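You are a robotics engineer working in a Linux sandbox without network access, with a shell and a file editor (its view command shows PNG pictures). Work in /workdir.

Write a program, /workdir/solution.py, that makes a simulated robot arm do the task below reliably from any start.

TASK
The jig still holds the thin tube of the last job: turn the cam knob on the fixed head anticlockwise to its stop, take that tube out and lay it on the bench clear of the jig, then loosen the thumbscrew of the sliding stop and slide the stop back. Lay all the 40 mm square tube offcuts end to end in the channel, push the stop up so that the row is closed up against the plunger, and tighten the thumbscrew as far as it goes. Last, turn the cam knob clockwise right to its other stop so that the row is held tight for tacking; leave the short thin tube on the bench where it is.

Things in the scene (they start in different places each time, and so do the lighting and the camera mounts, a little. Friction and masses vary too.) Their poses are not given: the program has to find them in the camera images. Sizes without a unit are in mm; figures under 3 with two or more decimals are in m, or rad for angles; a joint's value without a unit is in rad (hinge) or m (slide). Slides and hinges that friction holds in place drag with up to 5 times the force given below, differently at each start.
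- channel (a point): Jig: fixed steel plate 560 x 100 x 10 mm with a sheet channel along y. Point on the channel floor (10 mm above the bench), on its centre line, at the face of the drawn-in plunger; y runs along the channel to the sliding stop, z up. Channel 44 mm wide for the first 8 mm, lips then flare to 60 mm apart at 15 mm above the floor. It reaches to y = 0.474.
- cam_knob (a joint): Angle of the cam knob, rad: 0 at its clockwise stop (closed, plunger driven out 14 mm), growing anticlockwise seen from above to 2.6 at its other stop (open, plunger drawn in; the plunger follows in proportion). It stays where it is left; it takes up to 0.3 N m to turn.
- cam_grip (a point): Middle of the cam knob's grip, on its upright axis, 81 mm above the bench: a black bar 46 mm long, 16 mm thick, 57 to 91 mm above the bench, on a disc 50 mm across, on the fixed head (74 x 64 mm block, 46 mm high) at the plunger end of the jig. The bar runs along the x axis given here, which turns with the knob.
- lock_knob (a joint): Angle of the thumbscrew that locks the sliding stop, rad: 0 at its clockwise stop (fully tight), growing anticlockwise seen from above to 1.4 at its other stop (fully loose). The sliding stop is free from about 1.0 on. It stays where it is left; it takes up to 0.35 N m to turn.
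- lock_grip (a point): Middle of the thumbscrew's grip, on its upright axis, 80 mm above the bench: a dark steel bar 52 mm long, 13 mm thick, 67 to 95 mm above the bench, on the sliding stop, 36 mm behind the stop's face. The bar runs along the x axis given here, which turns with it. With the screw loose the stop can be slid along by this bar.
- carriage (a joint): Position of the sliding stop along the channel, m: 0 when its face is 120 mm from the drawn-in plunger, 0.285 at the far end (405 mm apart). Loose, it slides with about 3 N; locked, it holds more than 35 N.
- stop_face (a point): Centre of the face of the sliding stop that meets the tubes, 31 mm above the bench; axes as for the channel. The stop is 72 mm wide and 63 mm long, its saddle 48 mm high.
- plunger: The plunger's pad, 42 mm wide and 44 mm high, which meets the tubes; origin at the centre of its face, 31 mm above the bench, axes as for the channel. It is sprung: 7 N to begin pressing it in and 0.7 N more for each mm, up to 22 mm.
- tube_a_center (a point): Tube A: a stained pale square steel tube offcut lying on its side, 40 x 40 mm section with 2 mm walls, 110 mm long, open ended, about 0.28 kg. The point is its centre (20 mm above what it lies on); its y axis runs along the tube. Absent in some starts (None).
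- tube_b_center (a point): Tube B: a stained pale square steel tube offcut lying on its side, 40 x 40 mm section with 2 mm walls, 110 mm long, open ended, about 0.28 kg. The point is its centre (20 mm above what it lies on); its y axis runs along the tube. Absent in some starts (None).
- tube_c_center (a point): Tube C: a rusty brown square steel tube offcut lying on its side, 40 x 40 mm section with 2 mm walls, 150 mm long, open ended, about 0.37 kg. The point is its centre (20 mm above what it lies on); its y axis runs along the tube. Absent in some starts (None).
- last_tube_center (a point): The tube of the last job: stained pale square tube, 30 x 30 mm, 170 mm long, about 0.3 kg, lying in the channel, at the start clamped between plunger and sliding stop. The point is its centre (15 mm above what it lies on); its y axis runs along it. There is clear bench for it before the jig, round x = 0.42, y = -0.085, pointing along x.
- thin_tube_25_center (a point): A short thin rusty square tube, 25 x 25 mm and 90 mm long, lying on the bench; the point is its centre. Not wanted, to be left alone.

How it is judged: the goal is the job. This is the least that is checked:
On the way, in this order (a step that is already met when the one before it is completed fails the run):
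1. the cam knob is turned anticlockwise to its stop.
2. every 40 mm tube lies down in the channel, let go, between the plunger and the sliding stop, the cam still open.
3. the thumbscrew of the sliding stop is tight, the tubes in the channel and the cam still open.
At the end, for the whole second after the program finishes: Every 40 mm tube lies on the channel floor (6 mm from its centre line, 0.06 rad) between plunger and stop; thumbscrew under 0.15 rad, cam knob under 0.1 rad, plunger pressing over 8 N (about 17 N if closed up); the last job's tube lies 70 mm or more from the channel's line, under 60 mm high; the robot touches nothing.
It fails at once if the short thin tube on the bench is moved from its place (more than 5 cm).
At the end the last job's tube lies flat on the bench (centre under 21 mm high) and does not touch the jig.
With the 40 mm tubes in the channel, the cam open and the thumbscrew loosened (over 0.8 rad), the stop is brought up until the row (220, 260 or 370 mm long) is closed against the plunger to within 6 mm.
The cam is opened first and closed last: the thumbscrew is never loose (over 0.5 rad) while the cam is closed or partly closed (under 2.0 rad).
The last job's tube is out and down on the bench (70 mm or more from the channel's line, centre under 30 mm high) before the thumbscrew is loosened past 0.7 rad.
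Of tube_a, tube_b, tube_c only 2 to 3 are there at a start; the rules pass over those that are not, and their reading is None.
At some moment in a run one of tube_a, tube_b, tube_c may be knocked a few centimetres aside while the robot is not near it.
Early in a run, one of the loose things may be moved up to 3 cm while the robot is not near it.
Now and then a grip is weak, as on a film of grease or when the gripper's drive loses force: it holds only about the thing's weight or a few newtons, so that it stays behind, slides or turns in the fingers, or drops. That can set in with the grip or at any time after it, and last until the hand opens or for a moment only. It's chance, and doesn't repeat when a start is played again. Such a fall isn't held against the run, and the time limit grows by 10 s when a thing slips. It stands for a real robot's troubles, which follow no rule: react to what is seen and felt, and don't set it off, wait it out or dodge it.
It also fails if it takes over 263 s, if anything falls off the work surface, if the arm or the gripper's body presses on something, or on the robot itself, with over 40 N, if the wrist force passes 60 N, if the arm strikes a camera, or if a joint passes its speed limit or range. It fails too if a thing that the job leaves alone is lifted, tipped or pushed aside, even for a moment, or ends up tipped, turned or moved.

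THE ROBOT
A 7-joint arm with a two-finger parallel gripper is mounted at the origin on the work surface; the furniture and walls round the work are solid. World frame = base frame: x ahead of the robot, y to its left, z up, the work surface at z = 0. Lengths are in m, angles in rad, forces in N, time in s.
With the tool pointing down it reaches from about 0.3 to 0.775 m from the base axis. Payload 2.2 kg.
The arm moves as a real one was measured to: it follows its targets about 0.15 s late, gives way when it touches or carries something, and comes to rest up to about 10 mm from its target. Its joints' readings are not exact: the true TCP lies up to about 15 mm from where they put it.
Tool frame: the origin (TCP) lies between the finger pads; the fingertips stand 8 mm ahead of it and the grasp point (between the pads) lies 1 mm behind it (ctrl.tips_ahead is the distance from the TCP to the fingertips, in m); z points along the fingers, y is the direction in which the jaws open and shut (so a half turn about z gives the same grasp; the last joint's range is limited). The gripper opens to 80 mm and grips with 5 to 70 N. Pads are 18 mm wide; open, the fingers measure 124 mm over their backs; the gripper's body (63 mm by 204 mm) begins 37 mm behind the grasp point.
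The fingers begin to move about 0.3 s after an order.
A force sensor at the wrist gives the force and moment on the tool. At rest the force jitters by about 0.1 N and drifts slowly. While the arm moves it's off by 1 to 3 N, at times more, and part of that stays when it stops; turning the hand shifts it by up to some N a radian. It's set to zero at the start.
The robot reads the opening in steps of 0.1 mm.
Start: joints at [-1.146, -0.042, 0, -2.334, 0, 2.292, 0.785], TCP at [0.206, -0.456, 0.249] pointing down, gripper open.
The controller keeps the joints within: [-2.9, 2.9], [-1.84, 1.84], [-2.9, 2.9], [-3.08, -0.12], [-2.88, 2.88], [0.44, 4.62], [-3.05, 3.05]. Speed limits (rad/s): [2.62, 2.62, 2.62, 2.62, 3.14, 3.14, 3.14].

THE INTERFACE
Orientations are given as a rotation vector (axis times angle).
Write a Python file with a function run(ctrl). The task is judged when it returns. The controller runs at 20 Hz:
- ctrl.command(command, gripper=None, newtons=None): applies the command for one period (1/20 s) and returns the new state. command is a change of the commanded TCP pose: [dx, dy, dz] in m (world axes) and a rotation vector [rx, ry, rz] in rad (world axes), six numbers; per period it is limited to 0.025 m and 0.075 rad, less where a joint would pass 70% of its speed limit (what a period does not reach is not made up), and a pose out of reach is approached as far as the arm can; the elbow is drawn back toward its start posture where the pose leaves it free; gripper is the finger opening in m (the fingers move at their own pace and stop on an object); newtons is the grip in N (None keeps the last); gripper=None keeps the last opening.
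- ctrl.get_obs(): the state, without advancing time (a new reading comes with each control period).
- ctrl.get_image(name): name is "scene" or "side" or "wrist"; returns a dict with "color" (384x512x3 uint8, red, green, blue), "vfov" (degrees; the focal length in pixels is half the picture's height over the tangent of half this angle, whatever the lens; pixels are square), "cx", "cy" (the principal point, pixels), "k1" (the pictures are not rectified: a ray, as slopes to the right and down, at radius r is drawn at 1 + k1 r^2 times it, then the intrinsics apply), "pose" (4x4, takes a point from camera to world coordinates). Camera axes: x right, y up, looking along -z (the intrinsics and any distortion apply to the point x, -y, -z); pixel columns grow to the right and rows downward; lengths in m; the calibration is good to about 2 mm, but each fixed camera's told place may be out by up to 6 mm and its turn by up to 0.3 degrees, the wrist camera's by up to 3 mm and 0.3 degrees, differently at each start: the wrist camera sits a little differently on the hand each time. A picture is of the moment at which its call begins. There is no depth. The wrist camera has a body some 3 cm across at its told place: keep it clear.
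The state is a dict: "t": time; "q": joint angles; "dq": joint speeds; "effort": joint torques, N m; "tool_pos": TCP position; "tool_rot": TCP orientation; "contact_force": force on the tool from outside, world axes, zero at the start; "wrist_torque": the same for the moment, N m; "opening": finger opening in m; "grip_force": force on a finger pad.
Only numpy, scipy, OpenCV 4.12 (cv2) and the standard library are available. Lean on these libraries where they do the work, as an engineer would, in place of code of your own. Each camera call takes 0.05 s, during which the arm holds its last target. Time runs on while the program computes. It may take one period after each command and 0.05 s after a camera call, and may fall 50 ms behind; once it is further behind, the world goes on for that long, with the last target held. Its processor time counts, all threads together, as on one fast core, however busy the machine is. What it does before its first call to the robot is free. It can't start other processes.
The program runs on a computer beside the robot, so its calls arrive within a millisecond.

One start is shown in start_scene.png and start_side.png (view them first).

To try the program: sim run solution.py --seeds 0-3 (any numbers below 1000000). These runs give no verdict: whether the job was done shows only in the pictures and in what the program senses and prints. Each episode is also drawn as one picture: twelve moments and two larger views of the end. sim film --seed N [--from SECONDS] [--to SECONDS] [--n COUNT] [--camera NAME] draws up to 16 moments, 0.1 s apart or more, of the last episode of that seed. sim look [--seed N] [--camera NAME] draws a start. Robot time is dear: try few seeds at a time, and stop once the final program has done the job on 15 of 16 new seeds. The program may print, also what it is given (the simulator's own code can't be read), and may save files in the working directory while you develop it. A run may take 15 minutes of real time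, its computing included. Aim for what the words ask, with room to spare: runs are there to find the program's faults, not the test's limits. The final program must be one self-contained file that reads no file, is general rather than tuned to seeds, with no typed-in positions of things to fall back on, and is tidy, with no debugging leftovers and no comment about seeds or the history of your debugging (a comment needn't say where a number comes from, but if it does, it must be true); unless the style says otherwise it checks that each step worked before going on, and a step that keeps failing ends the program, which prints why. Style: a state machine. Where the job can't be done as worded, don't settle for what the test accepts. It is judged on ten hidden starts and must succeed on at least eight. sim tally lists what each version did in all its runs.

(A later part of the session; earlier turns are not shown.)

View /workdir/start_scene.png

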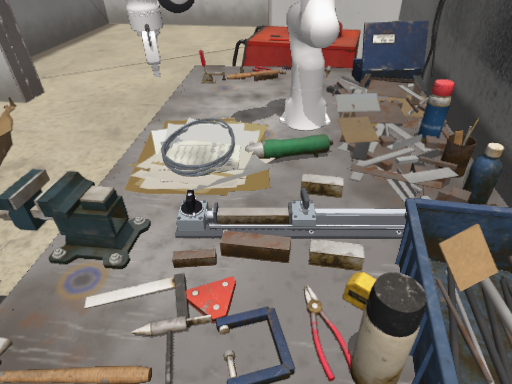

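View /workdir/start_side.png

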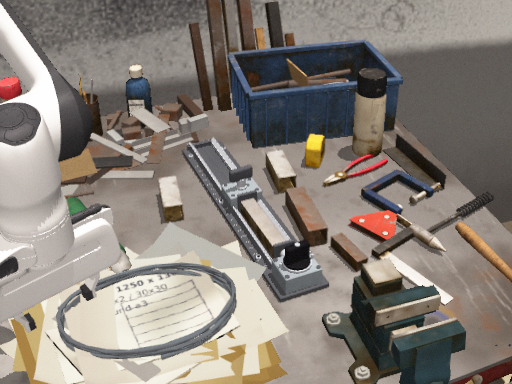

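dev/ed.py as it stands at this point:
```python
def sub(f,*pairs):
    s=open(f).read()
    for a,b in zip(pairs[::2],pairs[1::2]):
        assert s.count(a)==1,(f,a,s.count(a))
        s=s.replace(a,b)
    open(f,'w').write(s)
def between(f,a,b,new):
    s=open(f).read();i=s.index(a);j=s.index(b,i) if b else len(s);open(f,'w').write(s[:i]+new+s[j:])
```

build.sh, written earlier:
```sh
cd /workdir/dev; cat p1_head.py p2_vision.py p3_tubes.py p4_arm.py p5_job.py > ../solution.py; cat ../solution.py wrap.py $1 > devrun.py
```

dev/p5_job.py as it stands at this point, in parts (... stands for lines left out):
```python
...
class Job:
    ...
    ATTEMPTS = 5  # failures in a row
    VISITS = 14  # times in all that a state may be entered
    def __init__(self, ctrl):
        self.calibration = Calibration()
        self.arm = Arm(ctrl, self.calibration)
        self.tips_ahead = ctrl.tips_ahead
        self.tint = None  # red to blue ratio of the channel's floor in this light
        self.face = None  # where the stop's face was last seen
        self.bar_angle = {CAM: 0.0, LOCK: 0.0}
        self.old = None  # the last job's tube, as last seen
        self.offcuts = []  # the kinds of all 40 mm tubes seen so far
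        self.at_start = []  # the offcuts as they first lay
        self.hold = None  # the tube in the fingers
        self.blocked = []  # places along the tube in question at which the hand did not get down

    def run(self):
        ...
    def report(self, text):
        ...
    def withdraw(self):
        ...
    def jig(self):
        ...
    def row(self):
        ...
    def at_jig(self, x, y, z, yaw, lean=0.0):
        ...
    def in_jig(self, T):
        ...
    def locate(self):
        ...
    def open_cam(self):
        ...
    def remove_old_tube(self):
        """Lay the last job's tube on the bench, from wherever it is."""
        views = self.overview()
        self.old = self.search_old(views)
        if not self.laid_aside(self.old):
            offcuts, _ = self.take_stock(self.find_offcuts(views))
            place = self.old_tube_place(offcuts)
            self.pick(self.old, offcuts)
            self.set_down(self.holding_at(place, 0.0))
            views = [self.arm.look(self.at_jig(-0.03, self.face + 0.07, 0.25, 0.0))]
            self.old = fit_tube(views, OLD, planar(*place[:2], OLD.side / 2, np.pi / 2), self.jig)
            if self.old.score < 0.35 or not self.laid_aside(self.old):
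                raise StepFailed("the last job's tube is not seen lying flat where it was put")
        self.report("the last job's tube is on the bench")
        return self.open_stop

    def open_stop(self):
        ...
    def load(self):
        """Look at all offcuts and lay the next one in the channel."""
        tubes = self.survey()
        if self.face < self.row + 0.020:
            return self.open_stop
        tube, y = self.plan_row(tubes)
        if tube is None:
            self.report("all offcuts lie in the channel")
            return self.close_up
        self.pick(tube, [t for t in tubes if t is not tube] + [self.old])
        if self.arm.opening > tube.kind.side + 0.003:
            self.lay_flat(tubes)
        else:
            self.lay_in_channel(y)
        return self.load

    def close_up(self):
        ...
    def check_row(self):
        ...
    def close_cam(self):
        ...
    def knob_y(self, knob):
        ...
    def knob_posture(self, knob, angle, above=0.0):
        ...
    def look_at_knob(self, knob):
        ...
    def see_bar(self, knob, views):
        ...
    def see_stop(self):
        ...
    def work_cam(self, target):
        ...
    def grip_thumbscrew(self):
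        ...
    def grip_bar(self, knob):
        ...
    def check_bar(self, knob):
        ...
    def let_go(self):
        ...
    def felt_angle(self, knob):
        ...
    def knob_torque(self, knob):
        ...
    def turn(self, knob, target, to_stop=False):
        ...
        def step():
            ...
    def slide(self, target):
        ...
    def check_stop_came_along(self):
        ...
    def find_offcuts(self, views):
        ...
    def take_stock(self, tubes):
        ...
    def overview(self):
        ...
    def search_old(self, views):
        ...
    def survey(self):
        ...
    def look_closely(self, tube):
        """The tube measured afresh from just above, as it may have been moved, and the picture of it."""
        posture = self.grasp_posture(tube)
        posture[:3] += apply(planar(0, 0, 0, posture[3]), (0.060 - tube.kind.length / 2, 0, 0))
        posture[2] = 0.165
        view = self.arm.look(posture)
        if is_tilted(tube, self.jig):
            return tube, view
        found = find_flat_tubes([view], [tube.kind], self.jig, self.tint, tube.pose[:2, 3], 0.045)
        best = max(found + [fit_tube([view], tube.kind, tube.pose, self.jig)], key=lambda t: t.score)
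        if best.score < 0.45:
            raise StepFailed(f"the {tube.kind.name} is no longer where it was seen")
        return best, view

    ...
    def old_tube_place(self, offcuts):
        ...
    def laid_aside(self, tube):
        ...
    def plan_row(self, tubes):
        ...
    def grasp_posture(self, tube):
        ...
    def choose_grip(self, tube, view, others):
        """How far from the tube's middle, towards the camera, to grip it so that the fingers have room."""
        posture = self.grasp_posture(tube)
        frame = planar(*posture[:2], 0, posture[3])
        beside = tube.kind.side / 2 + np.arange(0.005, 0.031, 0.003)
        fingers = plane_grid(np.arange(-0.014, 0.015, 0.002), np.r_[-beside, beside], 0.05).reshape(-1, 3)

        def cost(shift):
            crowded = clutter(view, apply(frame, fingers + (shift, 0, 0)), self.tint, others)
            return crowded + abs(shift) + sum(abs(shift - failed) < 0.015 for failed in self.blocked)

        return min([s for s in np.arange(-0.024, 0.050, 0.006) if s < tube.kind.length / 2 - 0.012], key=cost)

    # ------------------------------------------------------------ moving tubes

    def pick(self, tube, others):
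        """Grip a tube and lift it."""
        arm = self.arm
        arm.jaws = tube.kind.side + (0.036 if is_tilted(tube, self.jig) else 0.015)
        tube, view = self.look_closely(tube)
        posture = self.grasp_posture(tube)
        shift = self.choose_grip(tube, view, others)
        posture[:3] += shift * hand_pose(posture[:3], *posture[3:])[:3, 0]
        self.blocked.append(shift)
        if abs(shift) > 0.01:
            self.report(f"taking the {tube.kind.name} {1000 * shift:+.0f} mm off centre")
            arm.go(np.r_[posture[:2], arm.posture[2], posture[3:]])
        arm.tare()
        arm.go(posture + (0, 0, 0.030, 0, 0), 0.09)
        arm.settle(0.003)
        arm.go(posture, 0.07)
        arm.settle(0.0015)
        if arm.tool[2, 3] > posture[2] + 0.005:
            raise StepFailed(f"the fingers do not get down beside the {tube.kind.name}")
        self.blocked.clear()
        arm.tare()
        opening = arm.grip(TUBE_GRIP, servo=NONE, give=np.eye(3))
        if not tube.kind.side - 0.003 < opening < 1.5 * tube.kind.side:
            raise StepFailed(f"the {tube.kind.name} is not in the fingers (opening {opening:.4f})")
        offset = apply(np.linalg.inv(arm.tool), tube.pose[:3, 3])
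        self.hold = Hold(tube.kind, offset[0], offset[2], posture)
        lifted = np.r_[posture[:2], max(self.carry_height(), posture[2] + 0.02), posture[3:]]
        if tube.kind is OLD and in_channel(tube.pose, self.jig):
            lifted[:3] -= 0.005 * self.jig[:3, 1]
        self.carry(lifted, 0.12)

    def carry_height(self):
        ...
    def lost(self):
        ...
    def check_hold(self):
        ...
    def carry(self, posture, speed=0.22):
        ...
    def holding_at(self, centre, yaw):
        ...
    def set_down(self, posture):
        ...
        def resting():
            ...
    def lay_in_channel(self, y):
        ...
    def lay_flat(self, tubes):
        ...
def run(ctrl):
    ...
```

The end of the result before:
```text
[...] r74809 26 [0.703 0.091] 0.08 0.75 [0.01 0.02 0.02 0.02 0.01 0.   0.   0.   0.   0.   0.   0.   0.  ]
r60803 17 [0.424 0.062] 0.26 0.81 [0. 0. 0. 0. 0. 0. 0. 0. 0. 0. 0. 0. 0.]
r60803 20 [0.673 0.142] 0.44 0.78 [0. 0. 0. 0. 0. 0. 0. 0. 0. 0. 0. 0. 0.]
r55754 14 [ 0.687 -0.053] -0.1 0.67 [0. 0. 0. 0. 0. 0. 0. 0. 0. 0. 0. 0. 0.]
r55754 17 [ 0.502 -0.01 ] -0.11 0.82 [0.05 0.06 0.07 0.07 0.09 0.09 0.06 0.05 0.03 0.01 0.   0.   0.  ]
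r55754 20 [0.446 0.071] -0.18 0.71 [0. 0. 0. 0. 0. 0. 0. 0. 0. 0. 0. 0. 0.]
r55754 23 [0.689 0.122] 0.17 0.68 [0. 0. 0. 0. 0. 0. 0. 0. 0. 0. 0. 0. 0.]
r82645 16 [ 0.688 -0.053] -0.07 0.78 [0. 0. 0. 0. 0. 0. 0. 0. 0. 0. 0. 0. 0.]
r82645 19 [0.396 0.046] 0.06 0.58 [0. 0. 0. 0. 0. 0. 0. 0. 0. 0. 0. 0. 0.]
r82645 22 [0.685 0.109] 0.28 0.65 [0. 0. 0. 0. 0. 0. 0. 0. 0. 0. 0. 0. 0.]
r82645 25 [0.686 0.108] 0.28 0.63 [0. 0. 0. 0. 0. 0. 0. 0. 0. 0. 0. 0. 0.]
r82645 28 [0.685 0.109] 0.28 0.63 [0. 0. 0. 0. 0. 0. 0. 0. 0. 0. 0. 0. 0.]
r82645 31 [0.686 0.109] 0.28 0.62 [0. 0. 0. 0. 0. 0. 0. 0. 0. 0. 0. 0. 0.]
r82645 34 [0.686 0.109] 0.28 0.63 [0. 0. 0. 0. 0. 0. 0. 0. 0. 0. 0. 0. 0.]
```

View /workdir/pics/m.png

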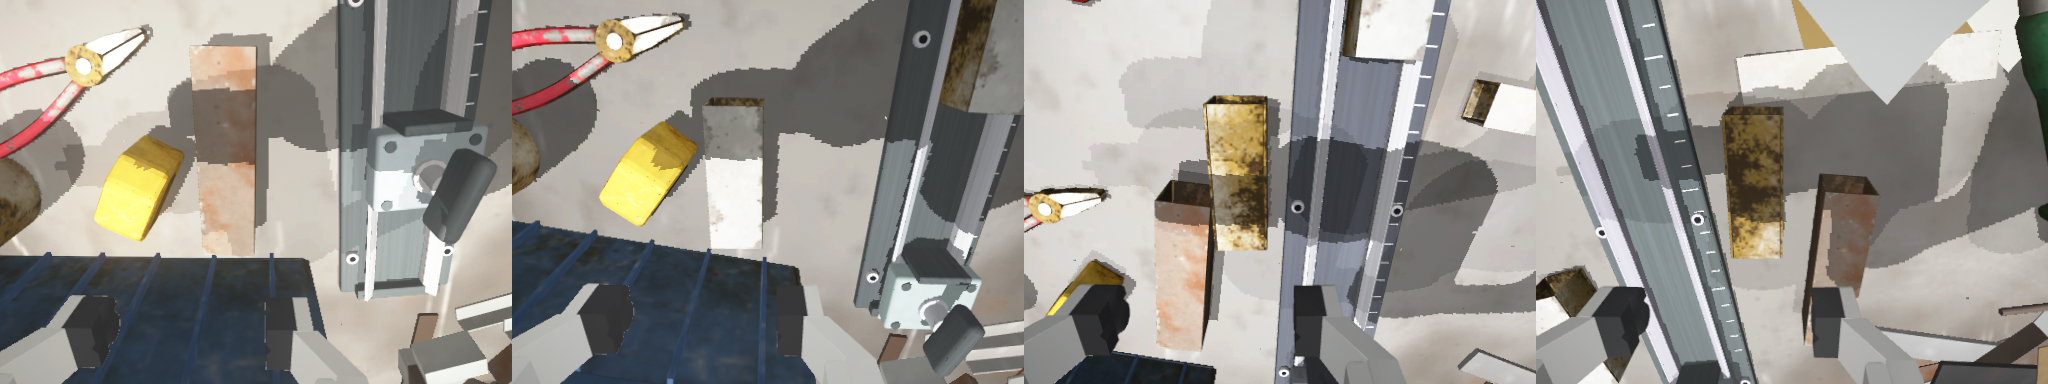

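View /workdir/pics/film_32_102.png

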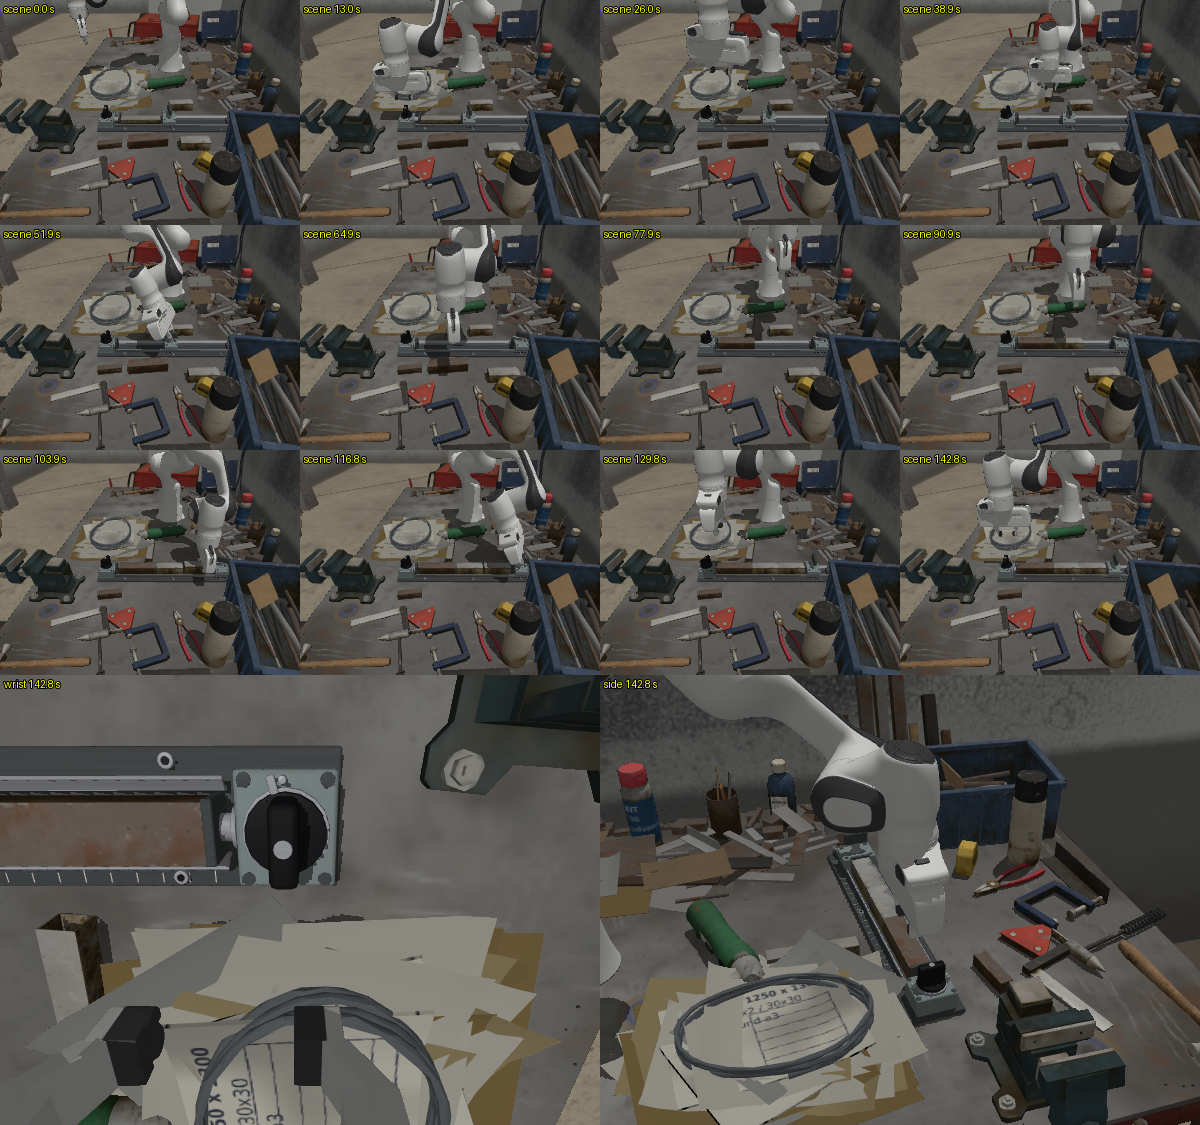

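```bash
cd /workdir/dev; python3 - <<'E'
from ed import *
between('p5_job.py','    def pick(','        posture[:3] += shift * hand_pose','''    def draw_out(self, tube):
        """Press the closed fingertips on a hemmed-in tube and draw it along its axis, towards the jig's middle."""
        arm, posture = self.arm, self.grasp_posture(tube)
        axis = tube.pose[:3, 1]
        way = np.r_[axis * np.sign(axis @ (apply(self.jig, (0, 0.2, 0)) - tube.pose[:3, 3])), 0, 0]
        posture += 0.025 * way
        arm.jaws, arm.newtons = 0.0, 20
        arm.go(np.r_[posture[:2], arm.posture[2], posture[3:]])
        posture[2] = tube.kind.side + self.tips_ahead + 0.006
        arm.go(posture, 0.09)
        arm.settle(0.002)
        arm.tare()
        trim = arm.trim.copy()
        arm.force_zero[2] += 13  # giving way about this force presses down with it
        pressing = dict(servo=LEVEL, give=np.diag([0, 0, 1.0]))
        arm.wait(1.3, **pressing)
        arm.move(posture + 0.055 * way, 0.05, **pressing)
        arm.wait(0.3, **pressing)
        arm.trim = trim
        arm.force_zero[2] -= 13
        arm.wait(0.3, servo=NONE)
        arm.jaws = KNOB_OPENING
        arm.rise(CLEAR_Z)
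        self.report(f"drew the {tube.kind.name} out to make room for the fingers")

    def pick(self, tube, shift):
        """Grip a tube at `shift` from its middle and lift it."""
        arm, posture = self.arm, self.grasp_posture(tube)
''')
sub('p5_job.py','''        posture[2] = 0.165
''','''        posture[2] = 0.165
        self.arm.jaws = tube.kind.side + (0.036 if is_tilted(tube, self.jig) else 0.015)
''','''        self.pick(tube, [t for t in tubes if t is not tube] + [self.old])
''','''        others = [t for t in tubes if t is not tube] + [self.old]
        tube, view = self.look_closely(tube)
        shift, crowded = self.choose_grip(tube, view, others)
        hemmed_in = crowded or shift < -0.01 or self.blocked
        if hemmed_in and not self.drawn and tube.pose[2, 3] < tube.kind.side / 2 + 0.002:
            self.drawn = True
            self.draw_out(tube)
            self.blocked.clear()
            return self.load
        self.drawn = False
        self.pick(tube, shift)
''','''            self.pick(self.old, offcuts)
''','''            tube, view = self.look_closely(self.old)
            self.pick(tube, self.choose_grip(tube, view, offcuts)[0])
''','''to grip it so that the fingers have room."""''','''to grip it so that the fingers have room,
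        and whether they are crowded even there."""''',
'''        def cost(shift):
            crowded = clutter(view, apply(frame, fingers + (shift, 0, 0)), self.tint, others)
            return crowded + abs(shift) + sum(abs(shift - failed) < 0.015 for failed in self.blocked)

        return min([s for s in np.arange(-0.024, 0.050, 0.006) if s < tube.kind.length / 2 - 0.012], key=cost)
''','''        shifts = np.arange(-0.024, min(tube.kind.length / 2 - 0.012, 0.05), 0.006)
        crowding = np.array([clutter(view, apply(frame, fingers + (s, 0, 0)), self.tint, others) for s in shifts])
        best = np.argmin(crowding + np.abs(shifts) + sum(np.abs(shifts - failed) < 0.015 for failed in self.blocked))
        return shifts[best], crowding[best] > 0.03
''','''.reshape(-1, 3)

        shifts''','''.reshape(-1, 3)
        shifts''','        self.blocked = []','        self.drawn = False  # whether the tube in question has just been drawn out\n        self.blocked = []')
E
sh build.sh; cd ..; sim run dev/devrun.py --seeds 102; cd dev; python3 -c "
exec(open('an.py').read());d=load('r68821');dump(d,98,104,5);sheet(d,[20,23],2,1.2)"
```

View /workdir/pics/m.png

```text
seed 102: ran (154.68 s, 4.98 s of it while the program computed)
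  peaks (forces smoothed over 0.04 s; joint_speed as a share of its limit): {'wrist_N': 15.71, 'joint_speed': 0.62}
  printed:
       9.2 s  jig at [ 0.591 -0.208], turned 0.083; offcuts: ['pale offcut', 'pale offcut', 'rusty offcut']
      19.8 s  cam knob turned to 2.613 rad
      22.6 s  cam knob seen at 2.59 rad
      40.9 s  last job's tube set down, touching -0.6 mm from the expected height
      43.8 s  the last job's tube is on the bench
      51.1 s  thumbscrew turned to 1.237 rad
      54.5 s  stop slid to 0.4007 with 4 N
      57.3 s  the stop is back at 0.403
      73.3 s  rusty offcut set down, touching -0.3 mm from the expected height
      88.7 s  pale offcut set down, touching +0.4 mm from the expected height
     102.5 s  drew the pale offcut out to make room for the fingers
     108.0 s  taking the pale offcut +18 mm off centre
     116.5 s  pale offcut set down, touching -0.8 mm from the expected height
     120.8 s  all offcuts lie in the channel
     131.0 s  stop slid to 0.3684 with 15 N
     134.4 s  thumbscrew turned to -0.024 rad
     137.3 s  stop locked at 0.3680 for a row of 0.370; thumbscrew seen at 0.01 rad
     150.3 s  cam knob turned to -0.023 rad
     153.2 s  cam knob seen at -0.01 rad
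     153.2 s  done
    saved r68821
seed 102 drawn, picture: /workdir/pics/film_33_102.png
1 run
98.01 z54 yaw-1.47 e [-0.6 -0.3  1.3  5.4  3.2 -2.1] trim [  5.   2.   0.  -1. -10.   4.] F [-0.2 -0.9  3.3] M [-0.09  0.03 -0.  ] 0.4 0
98.26 z54 yaw-1.47 e [-0.4  0.4  0.8  5.5  2.8 -1.2] trim [  5.   2.  -4.  -3. -11.   5.] F [ 0.1  0.1 -0.1] M [ 0.01 -0.    0.  ] 0.4 0
98.51 z54 yaw-1.47 e [-1.   0.5 -3.2  5.4  3.5 -1. ] trim [  5.   2.  -9.  -6. -13.   5.] F [0.5 0.1 0.4] M [ 0.   -0.    0.01] 0.4 0
98.76 z54 yaw-1.47 e [-0.2  0.6 -5.3  5.7  0.8 -1. ] trim [  5.   1. -13.  -9. -14.   6.] F [-1.1  0.1  5.6] M [-0.02  0.25  0.02] 0.4 3
99.01 z54 yaw-1.47 e [-0.2  0.6 -5.4  4.3  0.7 -0.5] trim [  6.   1. -15. -11. -15.   6.] F [-1.7  0.1  7.3] M [0.01 0.41 0.  ] 0.4 4
99.26 z54 yaw-1.47 e [-0.2  0.6 -5.4  3.3  0.6 -0.1] trim [  6.   1. -17. -13. -15.   6.] F [-2.2  0.3  8.2] M [ 0.02  0.49 -0.  ] 0.4 4
99.51 z54 yaw-1.47 e [-0.3  1.6 -5.4  3.1  0.6 -0.1] trim [  6.   0. -17. -15. -15.   6.] F [-2.5  0.6  9.2] M [0.1  0.57 0.  ] 0.4 5
99.76 z54 yaw-1.47 e [-0.8  6.7 -5.5  2.4  0.4 -0.6] trim [  6.  -0. -18. -16. -15.   6.] F [-0.6  3.2  8.3] M [ 0.59  0.14 -0.  ] 0.4 4
100.01 z54 yaw-1.47 e [-0.3  9.4 -5.4 -5.2 -2.4 -3.3] trim [  6.  -1. -19. -16. -15.   7.] F [-0.1  2.7  7. ] M [0.53 0.14 0.01] 0.4 4
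100.26 z54 yaw-1.47 e [ 0.4 10.2 -5.5 -5.3 -3.9 -6.4] trim [  6.  -2. -20. -15. -15.   7.] F [-0.   3.4  8.4] M [0.58 0.12 0.  ] 0.4 4
100.51 z54 yaw-1.47 e [ 0.9  9.  -5.5 -5.4 -3.8 -6.1] trim [  6.  -2. -21. -15. -15.   8.] F [-0.1  2.6  8.6] M [ 0.58  0.1  -0.  ] 0.4 4
100.76 z54 yaw-1.47 e [ 1.2  6.9 -5.5 -5.5 -3.7 -4.8] trim [  6.  -3. -21. -14. -14.   9.] F [-0.5  1.9  9.4] M [0.6 0.1 0. ] 0.4 5
101.01 z54 yaw-1.47 e [ 1.4  3.7 -5.5 -5.6 -3.6 -3.1] trim [  5.  -4. -22. -12. -13.  10.] F [-0.1  2.6  9.8] M [0.64 0.1  0.  ] 0.4 5
101.26 z54 yaw-1.47 e [ 1.7  0.8 -5.5 -5.6 -3.5 -0.8] trim [  4.  -4. -22.  -9. -11.  11.] F [ 0.3  2.7 10.4] M [ 0.65  0.08 -0.01] 0.4 5
101.51 z54 yaw-1.47 e [ 1.9  0.6 -5.3 -5.5 -4.1  0.5] trim [  5.   2.  -0.  -1. -10.   4.] F [-0.9  1.8  5.8] M [0.37 0.33 0.01] 0.4 3
101.76 z55 yaw-1.47 e [ 3.8  0.8 -4.1 -5.1 -8.8  0.5] trim [  4.   2.   0.  -1. -10.   4.] F [ 0.2 -0.1 -0. ] M [-0.    0.01 -0.01] 0.4 0
102.01 z84 yaw-1.47 e [  5.3   1.  -26.6  -4.6 -13.2   0.5] trim [ 4.  2.  1. -0. -9.  4.] F [ 1.1 -0.5 -1.4] M [ 0.01  0.03 -0.01] 0.4 0
102.26 z129 yaw-1.47 e [  9.3   1.4 -28.   -3.9 -18.5   0.1] trim [ 4.  2.  1. -0. -9.  4.] F [ 1.  -0.5  0.6] M [0.04 0.01 0.  ] 21.1 0
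102.51 z150 yaw-1.47 e [  8.2   1.3  -5.2  -3.8 -13.9  -0.2] trim [ 4.  2.  1.  0. -8.  4.] F [ 0.5 -1.   0.3] M [0.01 0.02 0.  ] 43.6 0
102.76 z163 yaw-1.47 e [ 10.7  11.9 -10.9  -4.2  -8.4  -0.3] trim [ 2.  2.  1.  1. -6.  4.] F [ 0.2  1.1 -1.1] M [ 0.08  0.05 -0.  ] 45.0 0
103.01 z198 yaw-1.48 e [ 21.6  21.7 -26.1  -5.5 -13.4  -4.5] trim [ 2.  1.  1.  1. -6.  4.] F [-0.1  1.8  0. ] M [0.05 0.01 0.01] 45.0 0
103.26 z245 yaw-1.48 e [ 24.6  22.6 -28.3 -10.5  -7.4  -6. ] trim [ 2.  1.  1.  1. -6.  4.] F [ 0.6 -1.6  1. ] M [0.03 0.01 0.01] 45.0 0
103.51 z291 yaw-1.49 e [ 20.6  18.6 -23.4 -15.3  -4.5  -6.2] trim [ 2.  1.  1.  1. -6.  4.] F [-0.3 -0.6  1.4] M [0.   0.03 0.01] 45.0 0
103.76 z322 yaw-1.49 e [ 12.7  10.3 -13.5 -14.2  -3.2  -6.3] trim [ 2.  1.  1.  1. -6.  4.] F [ 0.  -0.2  1.1] M [-0.02  0.04  0.  ] 45.0 0
```

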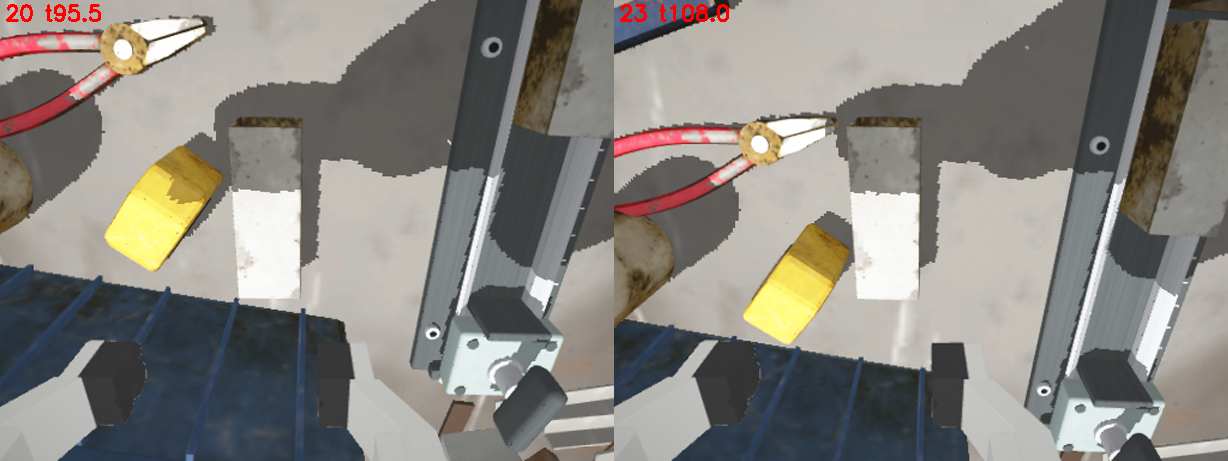

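```bash
cd /workdir/dev; python3 - <<'E'
from ed import *
sub('p5_job.py','''        way = np.r_[axis * np.sign(axis @ (apply(self.jig, (0, 0.2, 0)) - tube.pose[:3, 3])), 0, 0]
        posture += 0.025 * way
''','''        way = np.r_[axis * np.sign(axis @ (apply(self.jig, (0, 0.2, 0)) - tube.pose[:3, 3])), 0, 0]
        aside = self.in_jig(tube.pose)[0]
        inward = np.r_[-np.sign(aside) * np.clip(abs(aside) - 0.11, 0, 0.02) * self.jig[:3, 0], 0, 0]
        posture += 0.025 * way
''','posture + 0.055 * way,','posture + 0.055 * way + inward,','and draw it along its axis, towards the jig\'s middle.','and draw it towards the jig\'s middle, mainly endways.')
E
sh build.sh; cd ..; awk 'length>120{print FILENAME": "FNR}' solution.py; wc -l solution.py dev/p?_*.py; sed -n '1,/^# ------* arm/p' solution.py
```

```text
  1298 solution.py
   138 dev/p1_head.py
   287 dev/p2_vision.py
   164 dev/p3_tubes.py
   149 dev/p4_arm.py
   560 dev/p5_job.py
  2596 total
"""Reload a tube-welding jig: a state machine that works from the wrist camera and the force sensor.

The bolt heads and screws of the jig serve as landmarks. Every picture of them refines the jig's
pose, the joint offsets and the camera mount, so that arm and jig share one accurate frame.
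Tubes and knob bars are found by matching the edges of boxes to the pictures.
"""
from collections import Counter, deque, namedtuple

import cv2
import numpy as np
from scipy.ndimage import gaussian_filter, gaussian_filter1d, maximum_filter
from scipy.optimize import least_squares, minimize
from scipy.spatial.transform import Rotation

cv2.setNumThreads(1)

# Arm: modified Denavit-Hartenberg rows (a, d, alpha), flange to TCP, and the period.
DH = [(0, 0.333, 0), (0, 0, -np.pi / 2), (0, 0.316, np.pi / 2), (0.0825, 0, np.pi / 2),
      (-0.0825, 0.384, -np.pi / 2), (0, 0, np.pi / 2), (0.088, 0, np.pi / 2)]
TOOL_LENGTH, TOOL_TWIST = 0.2112, -np.pi / 4
DT = 0.05
SPEED_LIMITS = np.array([2.62, 2.62, 2.62, 2.62, 3.14, 3.14, 3.14])
DEAD_BAND = np.array([0.001, 0.007, 0.001, 0.007, 0.010, 0.013, 0.010])  # friction leaves each joint this far behind

# Jig, in its own frame: origin on the bench under the face of the drawn-in plunger, y along the channel.
FLOOR_Z, LIP_Z = 0.010, 0.025
PLATE_HALF_WIDTH = 0.050
CAM_Y = -0.0461
LOCK_BEHIND_FACE = 0.036
STOP_MIN, STOP_MAX = 0.120, 0.405
LANDMARKS = ([("bolt", (x, y, 0.015)) for x in (-0.0411, 0.0411) for y in (0.035, 0.235, 0.435)]
             + [("screw", (x, CAM_Y + y, 0.0464)) for x in (-0.0308, 0.0308) for y in (-0.025, 0.025)]
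             + [("dot", (0.0, CAM_Y, 0.0911))])
# Each landmark's concentric zones: their outer radii and their brightness.
PATTERNS = {"bolt": ((0.0025, 0.0054, 0.0068), (0.0, 1.0, 0.5)), "screw": ((0.0042, 0.0062), (0.0, 1.0)),
            "dot": ((0.0053, 0.0080), (1.0, 0.0))}
STOP_SCREWS = np.array([(x, y, 0.0483) for x in (-0.027, 0.027) for y in (0.0139, 0.0555)])  # from the face

Kind = namedtuple("Kind", "name side length most")  # `most`: how many of the kind there can be
PALE = Kind("pale offcut", 0.040, 0.110, 2)
RUSTY = Kind("rusty offcut", 0.040, 0.150, 1)
OLD = Kind("last job's tube", 0.030, 0.170, 1)
Tube = namedtuple("Tube", "kind pose score look", defaults=[None])
UPRIGHT, ROLLED = "upright", "rolled"
LEAST_SCORE = {UPRIGHT: 0.5, ROLLED: 0.6}  # edge score needed; the colours of a rolled tube say less

Knob = namedtuple("Knob", "name length thickness bottom top rounding travel")
CAM = Knob("cam knob", 0.046, 0.016, 0.057, 0.091, 0.003, 2.6)
LOCK = Knob("thumbscrew", 0.052, 0.013, 0.067, 0.095, 0.004, 1.4)

SPHERE = Rotation.random(400, rng=0).apply((0, 0, 1))  # directions all round, for rounding corners

# A gripped tube: its centre lies `along` towards the camera from the TCP and `below` it.
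Hold = namedtuple("Hold", "kind along below picked_at")

ACROSS = -np.pi / 2  # hand yaw with the jaws across the channel and the camera towards the plunger end
# Hand postures from which the wrist camera covers the bench in front of the robot.
FIRST_LOOKS = [(0.58, -0.16, 0.33, ACROSS, 0), (0.60, 0.04, 0.33, -1.2, 0), (0.63, 0.05, 0.34, 0, 0),
               (0.60, -0.13, 0.32, 0, 0)]
CLEAR_BENCH = (0.42, -0.085)  # the free place for the last job's tube that the task names
CLEAR_Z = 0.15  # TCP height from which the empty hand may move about
CARRY_CLEARANCE = 0.062  # height of a carried tube's underside
KNOB_OPENING = 0.045  # jaw opening round a knob's bar
TUBE_GRIP = 60  # N
LOOSE = 1.27  # thumbscrew angle at which the stop is slid
STOP_TORQUE = 0.8  # N m, well above a knob's friction: the knob stands against its stop


class StepFailed(Exception):
    """A step did not have its effect; it may be tried again."""


# ---------------------------------------------------------------- geometry

def pose(position=(0, 0, 0), rotvec=(0, 0, 0)):
    T = np.eye(4)
    T[:3, :3] = cv2.Rodrigues(np.array(rotvec, float))[0]
    T[:3, 3] = position
    return T


def planar(x, y, z=0.0, yaw=0.0):
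    return pose((x, y, z), (0, 0, yaw))


def apply(T, points):
    return np.asarray(points) @ T[:3, :3].T + T[:3, 3]


def yaw_of(T):
    return np.arctan2(T[1, 0], T[0, 0])


def wrap(angle, period=2 * np.pi):
    return (angle + period / 2) % period - period / 2


def difference(A, B):
    """Translation and rotation vector, in world axes, that take pose B to pose A."""
    return np.r_[A[:3, 3] - B[:3, 3], Rotation.from_matrix(A[:3, :3] @ B[:3, :3].T).as_rotvec()]


def displaced(T, step):
    """Pose T moved by a translation and turned about its own origin, both in world axes."""
    out = pose(T[:3, 3] + step[:3], step[3:])
    out[:3, :3] = out[:3, :3] @ T[:3, :3]
    return out


def hand_pose(position, yaw, lean=0.0):
    """Tool pointing down with the camera towards `yaw`; a lean tips the hand away from the camera's side."""
    return planar(*position, yaw) @ pose(rotvec=(0, -lean, 0)) @ pose(rotvec=(np.pi, 0, 0))


def joint_frames(q):
    """Poses of the seven joints' frames, for joint angles of shape (..., 7)."""
    frames, T = [], np.eye(4)
    for (a, d, alpha), angle in zip(DH, np.moveaxis(q, -1, 0)):
        turn = np.zeros(np.shape(angle) + (4, 4)) + np.eye(4)
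        turn[..., 0, 0] = turn[..., 1, 1] = np.cos(angle)
        turn[..., 1, 0] = np.sin(angle)
        turn[..., 0, 1] = -turn[..., 1, 0]
        turn[..., 2, 3] = d
        T = T @ pose((a, 0, 0), (alpha, 0, 0)) @ turn
        frames.append(T)
    return frames


def forward_kinematics(q):
    return joint_frames(q)[-1] @ planar(0, 0, TOOL_LENGTH, TOOL_TWIST)


def jacobian(q):
    frames = np.array(joint_frames(q))
    axes, tcp = frames[:, :3, 2], apply(frames[-1], (0, 0, TOOL_LENGTH))
    return np.hstack([np.cross(axes, tcp - frames[:, :3, 3]), axes]).T


# ---------------------------------------------------------------- pictures

def structure_tensor(image):
    """Products of the gradients to the right (x) and downward (y), summed over the channels: xx, xy, yy."""
    gx, gy = (cv2.Sobel(image, cv2.CV_32F, *order, scale=1 / 8) for order in ((1, 0), (0, 1)))
    return cv2.merge([cv2.transform(g, np.ones((1, image.shape[2]))) for g in (gx * gx, gx * gy, gy * gy)])


class View:
    """One wrist picture, with the joint readings it was taken at."""

    FINGER_ROW = 288  # the fingers hide part of the rows below

    def __init__(self, image, q):
        self.q = np.array(q)
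        self.pose = np.array(image["pose"])
        self.mount = np.linalg.inv(forward_kinematics(self.q)) @ self.pose
        self.rgb = image["color"].astype(np.float32)
        self.focal = len(self.rgb) / 2 / np.tan(np.radians(image["vfov"]) / 2)
        self.centre = np.array([image["cx"], image["cy"]])
        self.k1 = image["k1"]
        # On a logarithmic scale a feature has the same contrast in light and in shadow.
        log = np.log(self.rgb + 12)
        self.grey = cv2.transform(log, np.full((1, 3), 1 / 3))
        # Brightness and, weighted up because rust differs from the bench in little else, red against blue.
        self.tones = cv2.GaussianBlur(cv2.merge([self.grey, 2 * (log[..., 0] - log[..., 2])]), (0, 0), 0.8)
        self.tensor = structure_tensor(self.tones)

    def pixels(self, camera_points):
        slope = camera_points[..., :2] / camera_points[..., 2:] * (-1, 1)
        r2 = np.minimum(slope[..., :1] ** 2 + slope[..., 1:] ** 2, 2.0)
        return self.centre + self.focal * slope * (1 + self.k1 * r2)

    def project(self, points):
        return self.pixels((points - self.pose[:3, 3]) @ self.pose[:3, :3])

    def shows(self, uv, margin=3):
        return ((uv[..., 0] > margin) & (uv[..., 0] < self.rgb.shape[1] - 1 - margin)
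                & (uv[..., 1] > margin) & (uv[..., 1] < self.FINGER_ROW - margin))


def sample(image, uv):
    """Values of an image at a list or a grid of pixel positions."""
    grid = uv.astype(np.float32).reshape(len(uv), -1, 2)
    values = cv2.remap(image, grid, None, cv2.INTER_LINEAR, borderMode=cv2.BORDER_REPLICATE)
    return values.reshape(uv.shape[:-1] + image.shape[2:])


def plane_grid(xs, ys, z):
    return np.stack(np.broadcast_arrays(xs[:, None], ys[None, :], z), -1)


def landmark_response(view, kind, grid, step):
    """Normalised correlation of a round landmark's pattern with the picture, at each point of a level grid."""
    radii, levels = PATTERNS[kind]
    n = int(radii[-1] / step)
    r = np.hypot(*np.mgrid[-n:n + 1, -n:n + 1]) * step
    window = (r <= radii[-1]) / np.sum(r <= radii[-1])
    pattern = gaussian_filter(np.take(levels, np.searchsorted(radii[:-1], r)), 0.0007 / step)
    pattern -= np.sum(window * pattern)
    pattern /= np.sqrt(np.sum(window * pattern ** 2))
    uv = view.project(grid)
    patch = sample(view.grey, uv)
    patch -= patch.mean()
    variance = cv2.filter2D(patch * patch, -1, window) - cv2.filter2D(patch, -1, window) ** 2
    match = cv2.filter2D(patch, -1, window * pattern) / np.sqrt(np.maximum(variance, 0.05 ** 2))
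    return np.maximum(match, 0) * view.shows(uv, 6)


def find_landmark(view, kind, point, reach):
    """Pixel position of the landmark expected within `reach` of a point, or None."""
    if not view.shows(view.project(point), 8):
        return None
    step = 0.0004
    offsets = np.arange(-reach - 0.009, reach + 0.009, step)
    grid = point + plane_grid(offsets, offsets, 0.0)
    match = landmark_response(view, kind, grid, step)
    near = np.abs(offsets) <= reach
    i, j = np.unravel_index((match * np.outer(near, near)).argmax(), match.shape)
    if match[i, j] < 0.72:
        return None
    around = np.s_[i - 2:i + 3, j - 2:j + 3]
    weight = np.maximum(match[around] - 0.85 * match[i, j], 0)
    return view.project(np.average(grid[around].reshape(-1, 3), 0, weight.ravel()))


def search_jig(views):
    """Rough pose of the jig: where its landmarks together match best, anywhere in front of the robot."""
    step = 0.001
    xs, ys = np.arange(0.40, 0.76, step), np.arange(-0.40, 0.36, step)
    maps = {}
    for kind, (_, _, z) in dict(LANDMARKS).items():
        grid = plane_grid(xs, ys, z)
        best = np.max([landmark_response(view, kind, grid, step) for view in views], 0)
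        maps[kind] = maximum_filter(best ** 4, 11)[::2, ::2]
    found = []
    for yaw in np.arange(-0.4, 0.4, 0.008):
        turn = planar(0, 0, 0, yaw)
        votes = sum(np.roll(maps[kind], -np.rint(apply(turn, point)[:2] / (2 * step)).astype(int), (0, 1))
                    for kind, point in LANDMARKS)
        i, j = np.unravel_index(votes.argmax(), votes.shape)
        found.append((votes[i, j], xs[2 * i], ys[2 * j], yaw))
    return np.array(max(found)[1:])


class Calibration:
    """Joint offsets, camera mount and jig pose, fitted to all sightings of the jig's landmarks."""

    # Prior spread of the offsets of joints 2 to 7 (that of joint 1 only turns the whole world) and of the mount.
    SPREAD = np.array([0.015] * 5 + [0.005] + [0.002] * 3 + [0.004] * 3)

    def __init__(self):
        self.x = np.zeros(15)
        self.sightings = []

    @property
    def jig(self):
        return planar(self.x[12], self.x[13], 0, self.x[14])

    def tool(self, q):
        return forward_kinematics(q + np.r_[0, self.x[:6]])

    def correct(self, view):
        view.pose = self.tool(view.q) @ view.mount @ pose(self.x[6:9], self.x[9:12])

    def start(self, views):
        """Find the jig from scratch."""
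        self.x[:] = 0
        for view in views:
            self.correct(view)
        self.x[12:] = search_jig(views)
        for reach in (0.016, 0.008, 0.004):
            self.sightings = []
            self.add(views, reach)
        if len({tuple(point) for _, point, _ in self.sightings}) < 7:
            raise StepFailed("the jig was not found in the pictures")

    def add(self, views, reach=0.004):
        """Take in the landmarks that these views show, fit again and correct the views' poses."""
        known = len(self.sightings)
        for view in views:
            self.correct(view)
            for kind, point in LANDMARKS:
                uv = find_landmark(view, kind, apply(self.jig, point), reach)
                if uv is not None:
                    self.sightings.append((view, point, uv))
        if len(self.sightings) > known:
            self.fit()
        for view in views:
            self.correct(view)

    def fit(self):
        views, points, seen = zip(*self.sightings)
        q, mounts = np.array([v.q for v in views]), np.array([v.mount for v in views])
        points, seen = np.array(points), np.array(seen)

        def residuals(x):
            cameras = forward_kinematics(q + np.r_[0, x[:6]]) @ mounts @ pose(x[6:9], x[9:12])
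            world = apply(planar(x[12], x[13], 0, x[14]), points)
            local = np.einsum("ni,nij->nj", world - cameras[:, :3, 3], cameras[:, :3, :3])
            return np.r_[((views[0].pixels(local) - seen) / 0.3).ravel(), x[:12] / self.SPREAD]

        self.x = least_squares(residuals, self.x, loss="soft_l1", x_scale=0.01, ftol=1e-4, max_nfev=25).x


def edge_strength(across, along):
    """0 to 1: how clearly squared gradients across and along a line show an edge there."""
    g = np.maximum(np.sqrt(np.maximum(across, 0)) - np.sqrt(np.maximum(along, 0)), 0)
    return g / (g + 0.03)


class BoxEdges:
    """The edges that views should show of a box near a given pose, and how well the pictures bear them out."""

    def __init__(self, views, size, T, hidden_below):
        half = np.array(size) / 2
        self.parts = []
        for view in views:
            eye = apply(np.linalg.inv(T), view.pose[:3, 3])
            points, directions, labels = [], [], []
            for label, (axis, s1, s2) in enumerate((a, s1, s2) for a in range(3) for s1 in (-1, 1) for s2 in (-1, 1)):
                b, c = (axis + 1) % 3, (axis + 2) % 3
                if s1 * eye[b] > half[b] or s2 * eye[c] > half[c]:
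                    edge = np.zeros((max(int(size[axis] / 0.005), 5), 3))
                    edge[:, axis] = np.linspace(0.002 - half[axis], half[axis] - 0.002, len(edge))
                    edge[:, b], edge[:, c] = s1 * half[b], s2 * half[c]
                    points.append(edge)
                    directions.append(np.tile(np.eye(3)[axis], (len(edge), 1)))
                    labels += [label] * len(edge)
            points, directions = np.vstack(points), np.vstack(directions)
            world = apply(T, points)
            uv = view.project(world)
            keep = view.shows(uv) & (world[:, 2] > hidden_below)
            if keep.any():
                tangent = (view.project(apply(T, points + 0.001 * directions)) - uv)[keep]
                tx, ty = (tangent / np.linalg.norm(tangent, axis=1, keepdims=True)).T
                forms = np.array([[ty * ty, -2 * tx * ty, tx * tx], [tx * tx, 2 * tx * ty, ty * ty]])
                self.parts.append((view, points[keep], forms, np.array(labels)[keep]))

    def strengths(self, T):
        return np.concatenate([np.zeros(0)] + [
            edge_strength(*np.einsum("fkn,nk->fn", forms, sample(view.tensor, view.project(apply(T, points)))))
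            for view, points, forms, _ in self.parts])

    def score(self, T):
        return self.strengths(T).mean() if self.parts else 0.0

    def by_edge(self, T, labels):
        """Mean strength of each of the given edges; 0 for one that no view shows."""
        strengths = self.strengths(T)
        owner = np.concatenate([np.zeros(0)] + [part[3] for part in self.parts])
        return np.array([strengths[owner == k].sum() / max((owner == k).sum(), 1) for k in labels])


def bar_contrast(view, knob, T):
    """How much darker the picture is just inside the outline of a knob's rounded bar than just outside it."""
    half = np.array([knob.length, knob.thickness, knob.top - knob.bottom]) / 2
    points = np.sign(SPHERE) * (half - knob.rounding) + knob.rounding * SPHERE
    hull = cv2.convexHull(view.project(apply(T, points)).astype(np.float32))[:, 0]
    hull = np.vstack([hull, hull[:1]])
    arc = np.r_[0, np.linalg.norm(np.diff(hull, axis=0), axis=1).cumsum()]
    outline = np.column_stack([np.interp(np.linspace(0, arc[-1], 80, endpoint=False), arc, c) for c in hull.T])
    outward = (np.roll(outline, -1, 0) - np.roll(outline, 1, 0))[:, ::-1] * (1, -1)
    outward *= 1.8 / np.linalg.norm(outward, axis=1, keepdims=True)
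    contrast = sample(view.grey, outline + outward) - sample(view.grey, outline - outward)
    return np.mean(np.tanh(contrast / 0.4) * view.shows(outline))


def find_bar_angle(views, knob, jig, y):
    """Angle of a knob's bar from the jig's x axis."""
    angles = knob.travel / 2 + np.arange(-np.pi / 2, np.pi / 2, 0.02)
    poses = [jig @ planar(0, y, (knob.bottom + knob.top) / 2, angle) for angle in angles]
    scores = [sum(bar_contrast(view, knob, T) for view in views) for T in poses]
    return angles[gaussian_filter1d(scores, 2, mode="wrap").argmax()]


def find_stop(views, jig, low=STOP_MIN - 0.005, high=STOP_MAX + 0.008, least=3):
    """Distance of the sliding stop's face from the drawn-in plunger, from the screws on its saddle."""
    step = 0.0005
    xs, ys, faces = np.arange(-0.038, 0.038, step), np.arange(low, high + 0.07, step), np.arange(low, high, step)
    grid = apply(jig, plane_grid(xs, ys, STOP_SCREWS[0, 2]))
    match = np.max([landmark_response(view, "screw", grid, step) for view in views], 0)
    screws = np.array([np.interp(faces + y, ys, match[abs(xs - x) < 0.0015].max(0)) for x, y, _ in STOP_SCREWS])
    best = (screws ** 3).sum(0).argmax()
    if (screws[:, best] > 0.6).sum() < least:
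        raise StepFailed("the sliding stop was not found in the pictures")
    return faces[best]


def rectangle_candidates(views, kinds, z, centre, reach):
    """Places on a level square round `centre` where the views show the outline of a tube's top."""
    step = 0.002
    offsets = np.arange(-reach - 0.08, reach + 0.08, step)
    grid = plane_grid(centre[0] + offsets, centre[1] + offsets, z)
    n = len(offsets)
    tensor, count = np.zeros((n, n, 3), np.float32), np.zeros((n, n, 1), np.float32)
    for view in views:
        uv = view.project(grid)
        own = structure_tensor(sample(view.tones, uv))[..., ::-1]  # the world's x runs down the rows
        shown = view.shows(uv)[..., None]
        tensor += shown * own / (own[..., :1] + own[..., 2:] + 0.04 ** 2)
        count += shown
    tensor /= np.maximum(count, 1)
    middle = ((n - 1) / 2,) * 2
    best = {kind: np.zeros((2, n, n), np.float32) for kind in kinds}
    for yaw in np.arange(-np.pi / 2, np.pi / 2, np.pi / 60):
        turn = cv2.getRotationMatrix2D(middle, -np.degrees(yaw), 1)
        c, s = np.cos(2 * yaw), np.sin(2 * yaw)
        signed = cv2.warpAffine(cv2.transform(tensor, np.array([[c, 2 * s, -c]])), turn, (n, n))
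        for kind in kinds:
            w, h = round(kind.side / step), round(kind.length / step)
            sides = np.maximum(cv2.blur(signed, (h - 4, 1)), 0)
            ends = np.maximum(-cv2.blur(signed, (1, w - 3)), 0)
            four = [np.roll(sides, w // 2, 0), np.roll(sides, w // 2 - w, 0),
                    np.roll(ends, h // 2, 1), np.roll(ends, h // 2 - h, 1)]
            score = (four[0] + 0.1) * (four[1] + 0.1) * (four[2] + 0.1) * (four[3] + 0.1)
            score = cv2.warpAffine(score, turn, (n, n), flags=cv2.INTER_LINEAR | cv2.WARP_INVERSE_MAP)
            better = score > best[kind][0]
            best[kind][0][better], best[kind][1][better] = score[better], yaw
    found = []
    for kind, (score, yaws) in best.items():
        peaks = np.argwhere((score == maximum_filter(score, 9)) & (score > 0.003))
        found += [Tube(kind, planar(*grid[i, j, :2], z - kind.side / 2, yaws[i, j]), score[i, j])
                  for i, j in peaks if np.abs(offsets[[i, j]]).max() < reach]
    return sorted(found, key=lambda tube: -tube.score)


TOP_EDGES = (1, 3, 6, 7)  # labels that BoxEdges gives to the two ends and the two long edges of a box's top


def tube_size(kind):
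    return kind.side, kind.length, kind.side


def tube_ends(tube):
    return apply(tube.pose, [(0, s * tube.kind.length / 2, 0) for s in (-1, 1)])


def in_channel(T, jig, across=0.010):
    """Whether a tube at this pose lies in line with the channel and on its floor."""
    local = np.linalg.inv(jig) @ T
    return (abs(local[0, 3]) < across and 0 < local[1, 3] < STOP_MAX and local[2, 3] < FLOOR_Z + 0.024
            and np.hypot(local[0, 1], local[2, 1]) < 0.08)


def is_tilted(tube, jig):
    """Whether a tube lies other than flat on the bench or on the channel's floor."""
    base = tube.pose[2, 3] - tube.kind.side / 2 - (FLOOR_Z if in_channel(tube.pose, jig) else 0)
    return abs(base) > 0.004 or np.abs(tube.pose[2, :2]).max() > 0.08


def fit_tube(views, kind, T, jig, tilted=False):
    """Move a tube's pose until its edges lie on those in the pictures: in the plane, or freely if it may be tilted."""
    steps = np.diag([0.002, 0.002, 0.002, 0.04, 0.15, 0.03])[[0, 1, 2, 3, 4, 5] if tilted else [0, 1, 5]]
    hidden_below = LIP_Z if in_channel(T, jig) else -1.0
    for scale in (2.0, 1.0, 0.5) if tilted else (1.0, 0.4):
        edges = BoxEdges(views, tube_size(kind), T, hidden_below)

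        def moved(u, T=T):
            return T @ pose(*np.split(u @ steps, 2))

        simplex = scale * np.vstack([np.zeros(len(steps)), np.eye(len(steps))])
        T = moved(minimize(lambda u: -edges.score(moved(u)), simplex[0], method="Nelder-Mead",
                           options=dict(initial_simplex=simplex, xatol=0.1, fatol=0.003, maxfev=25 * len(steps))).x)
    edges = BoxEdges(views, tube_size(kind), T, hidden_below)
    return Tube(kind, T, np.sqrt(edges.score(T) * np.sort(edges.by_edge(T, TOP_EDGES))[:2].mean()))


def face_colours(views, tube, jig):
    """Colours seen on a tube's top and on its other faces."""
    half = np.array(tube_size(tube.kind)) / 2
    spread = np.linspace(-0.75, 0.75, 6)
    patch = plane_grid(spread, spread, 1.0).reshape(-1, 3)
    lowest = LIP_Z + 0.008 if in_channel(tube.pose, jig) else 0.0
    top, sides = [np.zeros((0, 3))], [np.zeros((0, 3))]
    for view in views:
        eye = apply(np.linalg.inv(tube.pose), view.pose[:3, 3])
        for axis in range(3):
            if abs(eye[axis]) - half[axis] > 0.12 * np.linalg.norm(eye):
                points = apply(tube.pose, np.roll(patch, axis + 1, 1) * half * np.sign(eye[axis]))
                uv = view.project(points)
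                seen = view.shows(uv) & (points[:, 2] > lowest)
                (top if axis == 2 else sides).append(sample(view.rgb, uv)[seen])
    return np.vstack(top), np.vstack(sides)


def warmth(colours):
    return np.median((colours[:, 0] + 4) / (colours[:, 2] + 4))


def floor_warmth(views, jig, face):
    """Red to blue ratio of the empty channel behind the stop: the reference for the tint of the light."""
    points = apply(jig, plane_grid(np.linspace(-0.01, 0.01, 3), np.arange(face + 0.10, 0.45, 0.004), FLOOR_Z))
    return warmth(np.vstack([sample(v.rgb, v.project(points))[v.shows(v.project(points))] for v in views]))


def is_floor(colours, tint):
    """Whether these colours are the channel's blue-grey: any tube is warmer, or else washed out to white."""
    return warmth(colours) < 1.06 * tint and np.median(colours[:, 1]) < 190


def appearance(views, tube, jig, tint, roughly=False):
    """UPRIGHT if the top has this kind's usual colour and the sides and open ends are dark brown,
    ROLLED if one of the brown sides is on top, None if the colours are not those of a tube."""
    top, sides = face_colours(views, tube, jig)
    low, high = (1.24, 1.9) if tube.kind is RUSTY else (0.9, 1.4)
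    if len(top) < 12 or warmth(top) < low * tint or in_channel(tube.pose, jig) and is_floor(top, tint):
        return None
    if warmth(top) > high * tint:
        return ROLLED
    if len(sides) < 20 or in_channel(tube.pose, jig):
        return UPRIGHT
    share = 35 if roughly else 70  # per cent of the sides that must be dark
    dark = np.percentile(sides[:, 1], share) < 0.85 * np.percentile(top[:, 1], 70)
    return UPRIGHT if dark and warmth(sides) > 1.33 * tint else None


def row_is_unbroken(view, jig, tint, face):
    """Whether the channel shows a tube's top, and nowhere its own blue-grey floor, from the plunger to the stop."""
    grid = plane_grid(np.linspace(-0.008, 0.008, 5), np.arange(0.02, face - 0.02, 0.002), FLOOR_Z + PALE.side)
    colours = sample(view.rgb, view.project(apply(jig, grid)))
    return not any(is_floor(part.reshape(-1, 3), tint) for part in np.array_split(colours, int(face / 0.06), 1))


def clutter(view, points, tint, tubes):
    """Share of these points that lie over one of the tubes or show something strongly coloured, unlike the bench."""
    colours = sample(view.rgb, view.project(points))
    ratio = (colours[:, 0] + 4) / (colours[:, 2] + 4) / tint
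    taken = (ratio > 1.6) | (ratio < 0.7)
    for tube in tubes:
        local = apply(np.linalg.inv(tube.pose), points)
        taken |= (np.abs(local[:, :2]) < np.array(tube_size(tube.kind)[:2]) / 2 + 0.002).all(1)
    return taken.mean()


def overlap(a, b):
    """Whether two tubes would share a good part of their footprints."""
    boxes = [(tuple(1000 * t.pose[:2, 3]), (1000 * t.kind.side, 1000 * t.kind.length), np.degrees(tube_yaw(t)))
             for t in (a, b)]
    _, corners = cv2.rotatedRectangleIntersection(*boxes)
    return corners is not None and cv2.contourArea(cv2.convexHull(corners)) > 700


def tube_yaw(tube):
    """Heading of the level line across a tube; 0 for a tube along the world's y axis."""
    return wrap(np.arctan2(tube.pose[1, 1], tube.pose[0, 1]) - np.pi / 2, np.pi)


def distinct(tubes, known=()):
    """The best-scoring tubes that neither overlap nor outnumber their kind, apart from the known ones."""
    kept = list(known)
    for tube in sorted(tubes, key=lambda t: -t.score):
        if sum(t.kind is tube.kind for t in kept) < tube.kind.most and not any(overlap(tube, t) for t in kept):
            kept.append(tube)
    return kept[len(known):]


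def find_flat_tubes(views, kinds, jig, tint, centre, reach, half_hidden=False):
    """Candidates for tubes of these kinds (all of one section) that lie flat on the bench or in the channel.
    Less is asked of one that may be half hidden by the papers on the bench."""
    found = []
    for base in (0.0,) if half_hidden else (0.0, FLOOR_Z):
        fits = 0
        for rough in rectangle_candidates(views, kinds, base + kinds[0].side, centre, reach)[:60]:
            aside = abs(apply(np.linalg.inv(jig), rough.pose[:3, 3])[0])
            plausible = in_channel(rough.pose, jig) if base else aside > 0.062
            if plausible and fits < 12 and appearance(views, rough, jig, tint, roughly=True):
                fits += 1
                tube = fit_tube(views, rough.kind, rough.pose, jig)
                look = appearance(views, tube, jig, tint, roughly=half_hidden)
                if look and tube.score > (0.38 if half_hidden else LEAST_SCORE[look]):
                    found.append(tube._replace(look=look))
    return found


def find_fallen_tubes(views, kinds, jig, tint, centre, reach, known):
    """Tubes that lie on or against something, at any height and tilt."""
    found = []
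    for base in (0.008, 0.022, 0.040):
        rough = [tube for tube in rectangle_candidates(views, kinds, base + kinds[0].side, centre, reach)[:60]
                 if not any(overlap(tube, t) for t in known) and appearance(views, tube, jig, tint, roughly=True)]
        for start in rough[:3]:
            for roll in (-0.45, 0.0, 0.45):
                half = planar(0, 0, start.kind.side / 2)
                T = start.pose @ half @ pose(rotvec=(0, roll, 0)) @ np.linalg.inv(half)
                tube = fit_tube(views, start.kind, T, jig, tilted=True)
                if tube.score > LEAST_SCORE[ROLLED] and appearance(views, tube, jig, tint, roughly=True):
                    found.append(tube)
    return distinct(found, known)


# ---------------------------------------------------------------- arm
```

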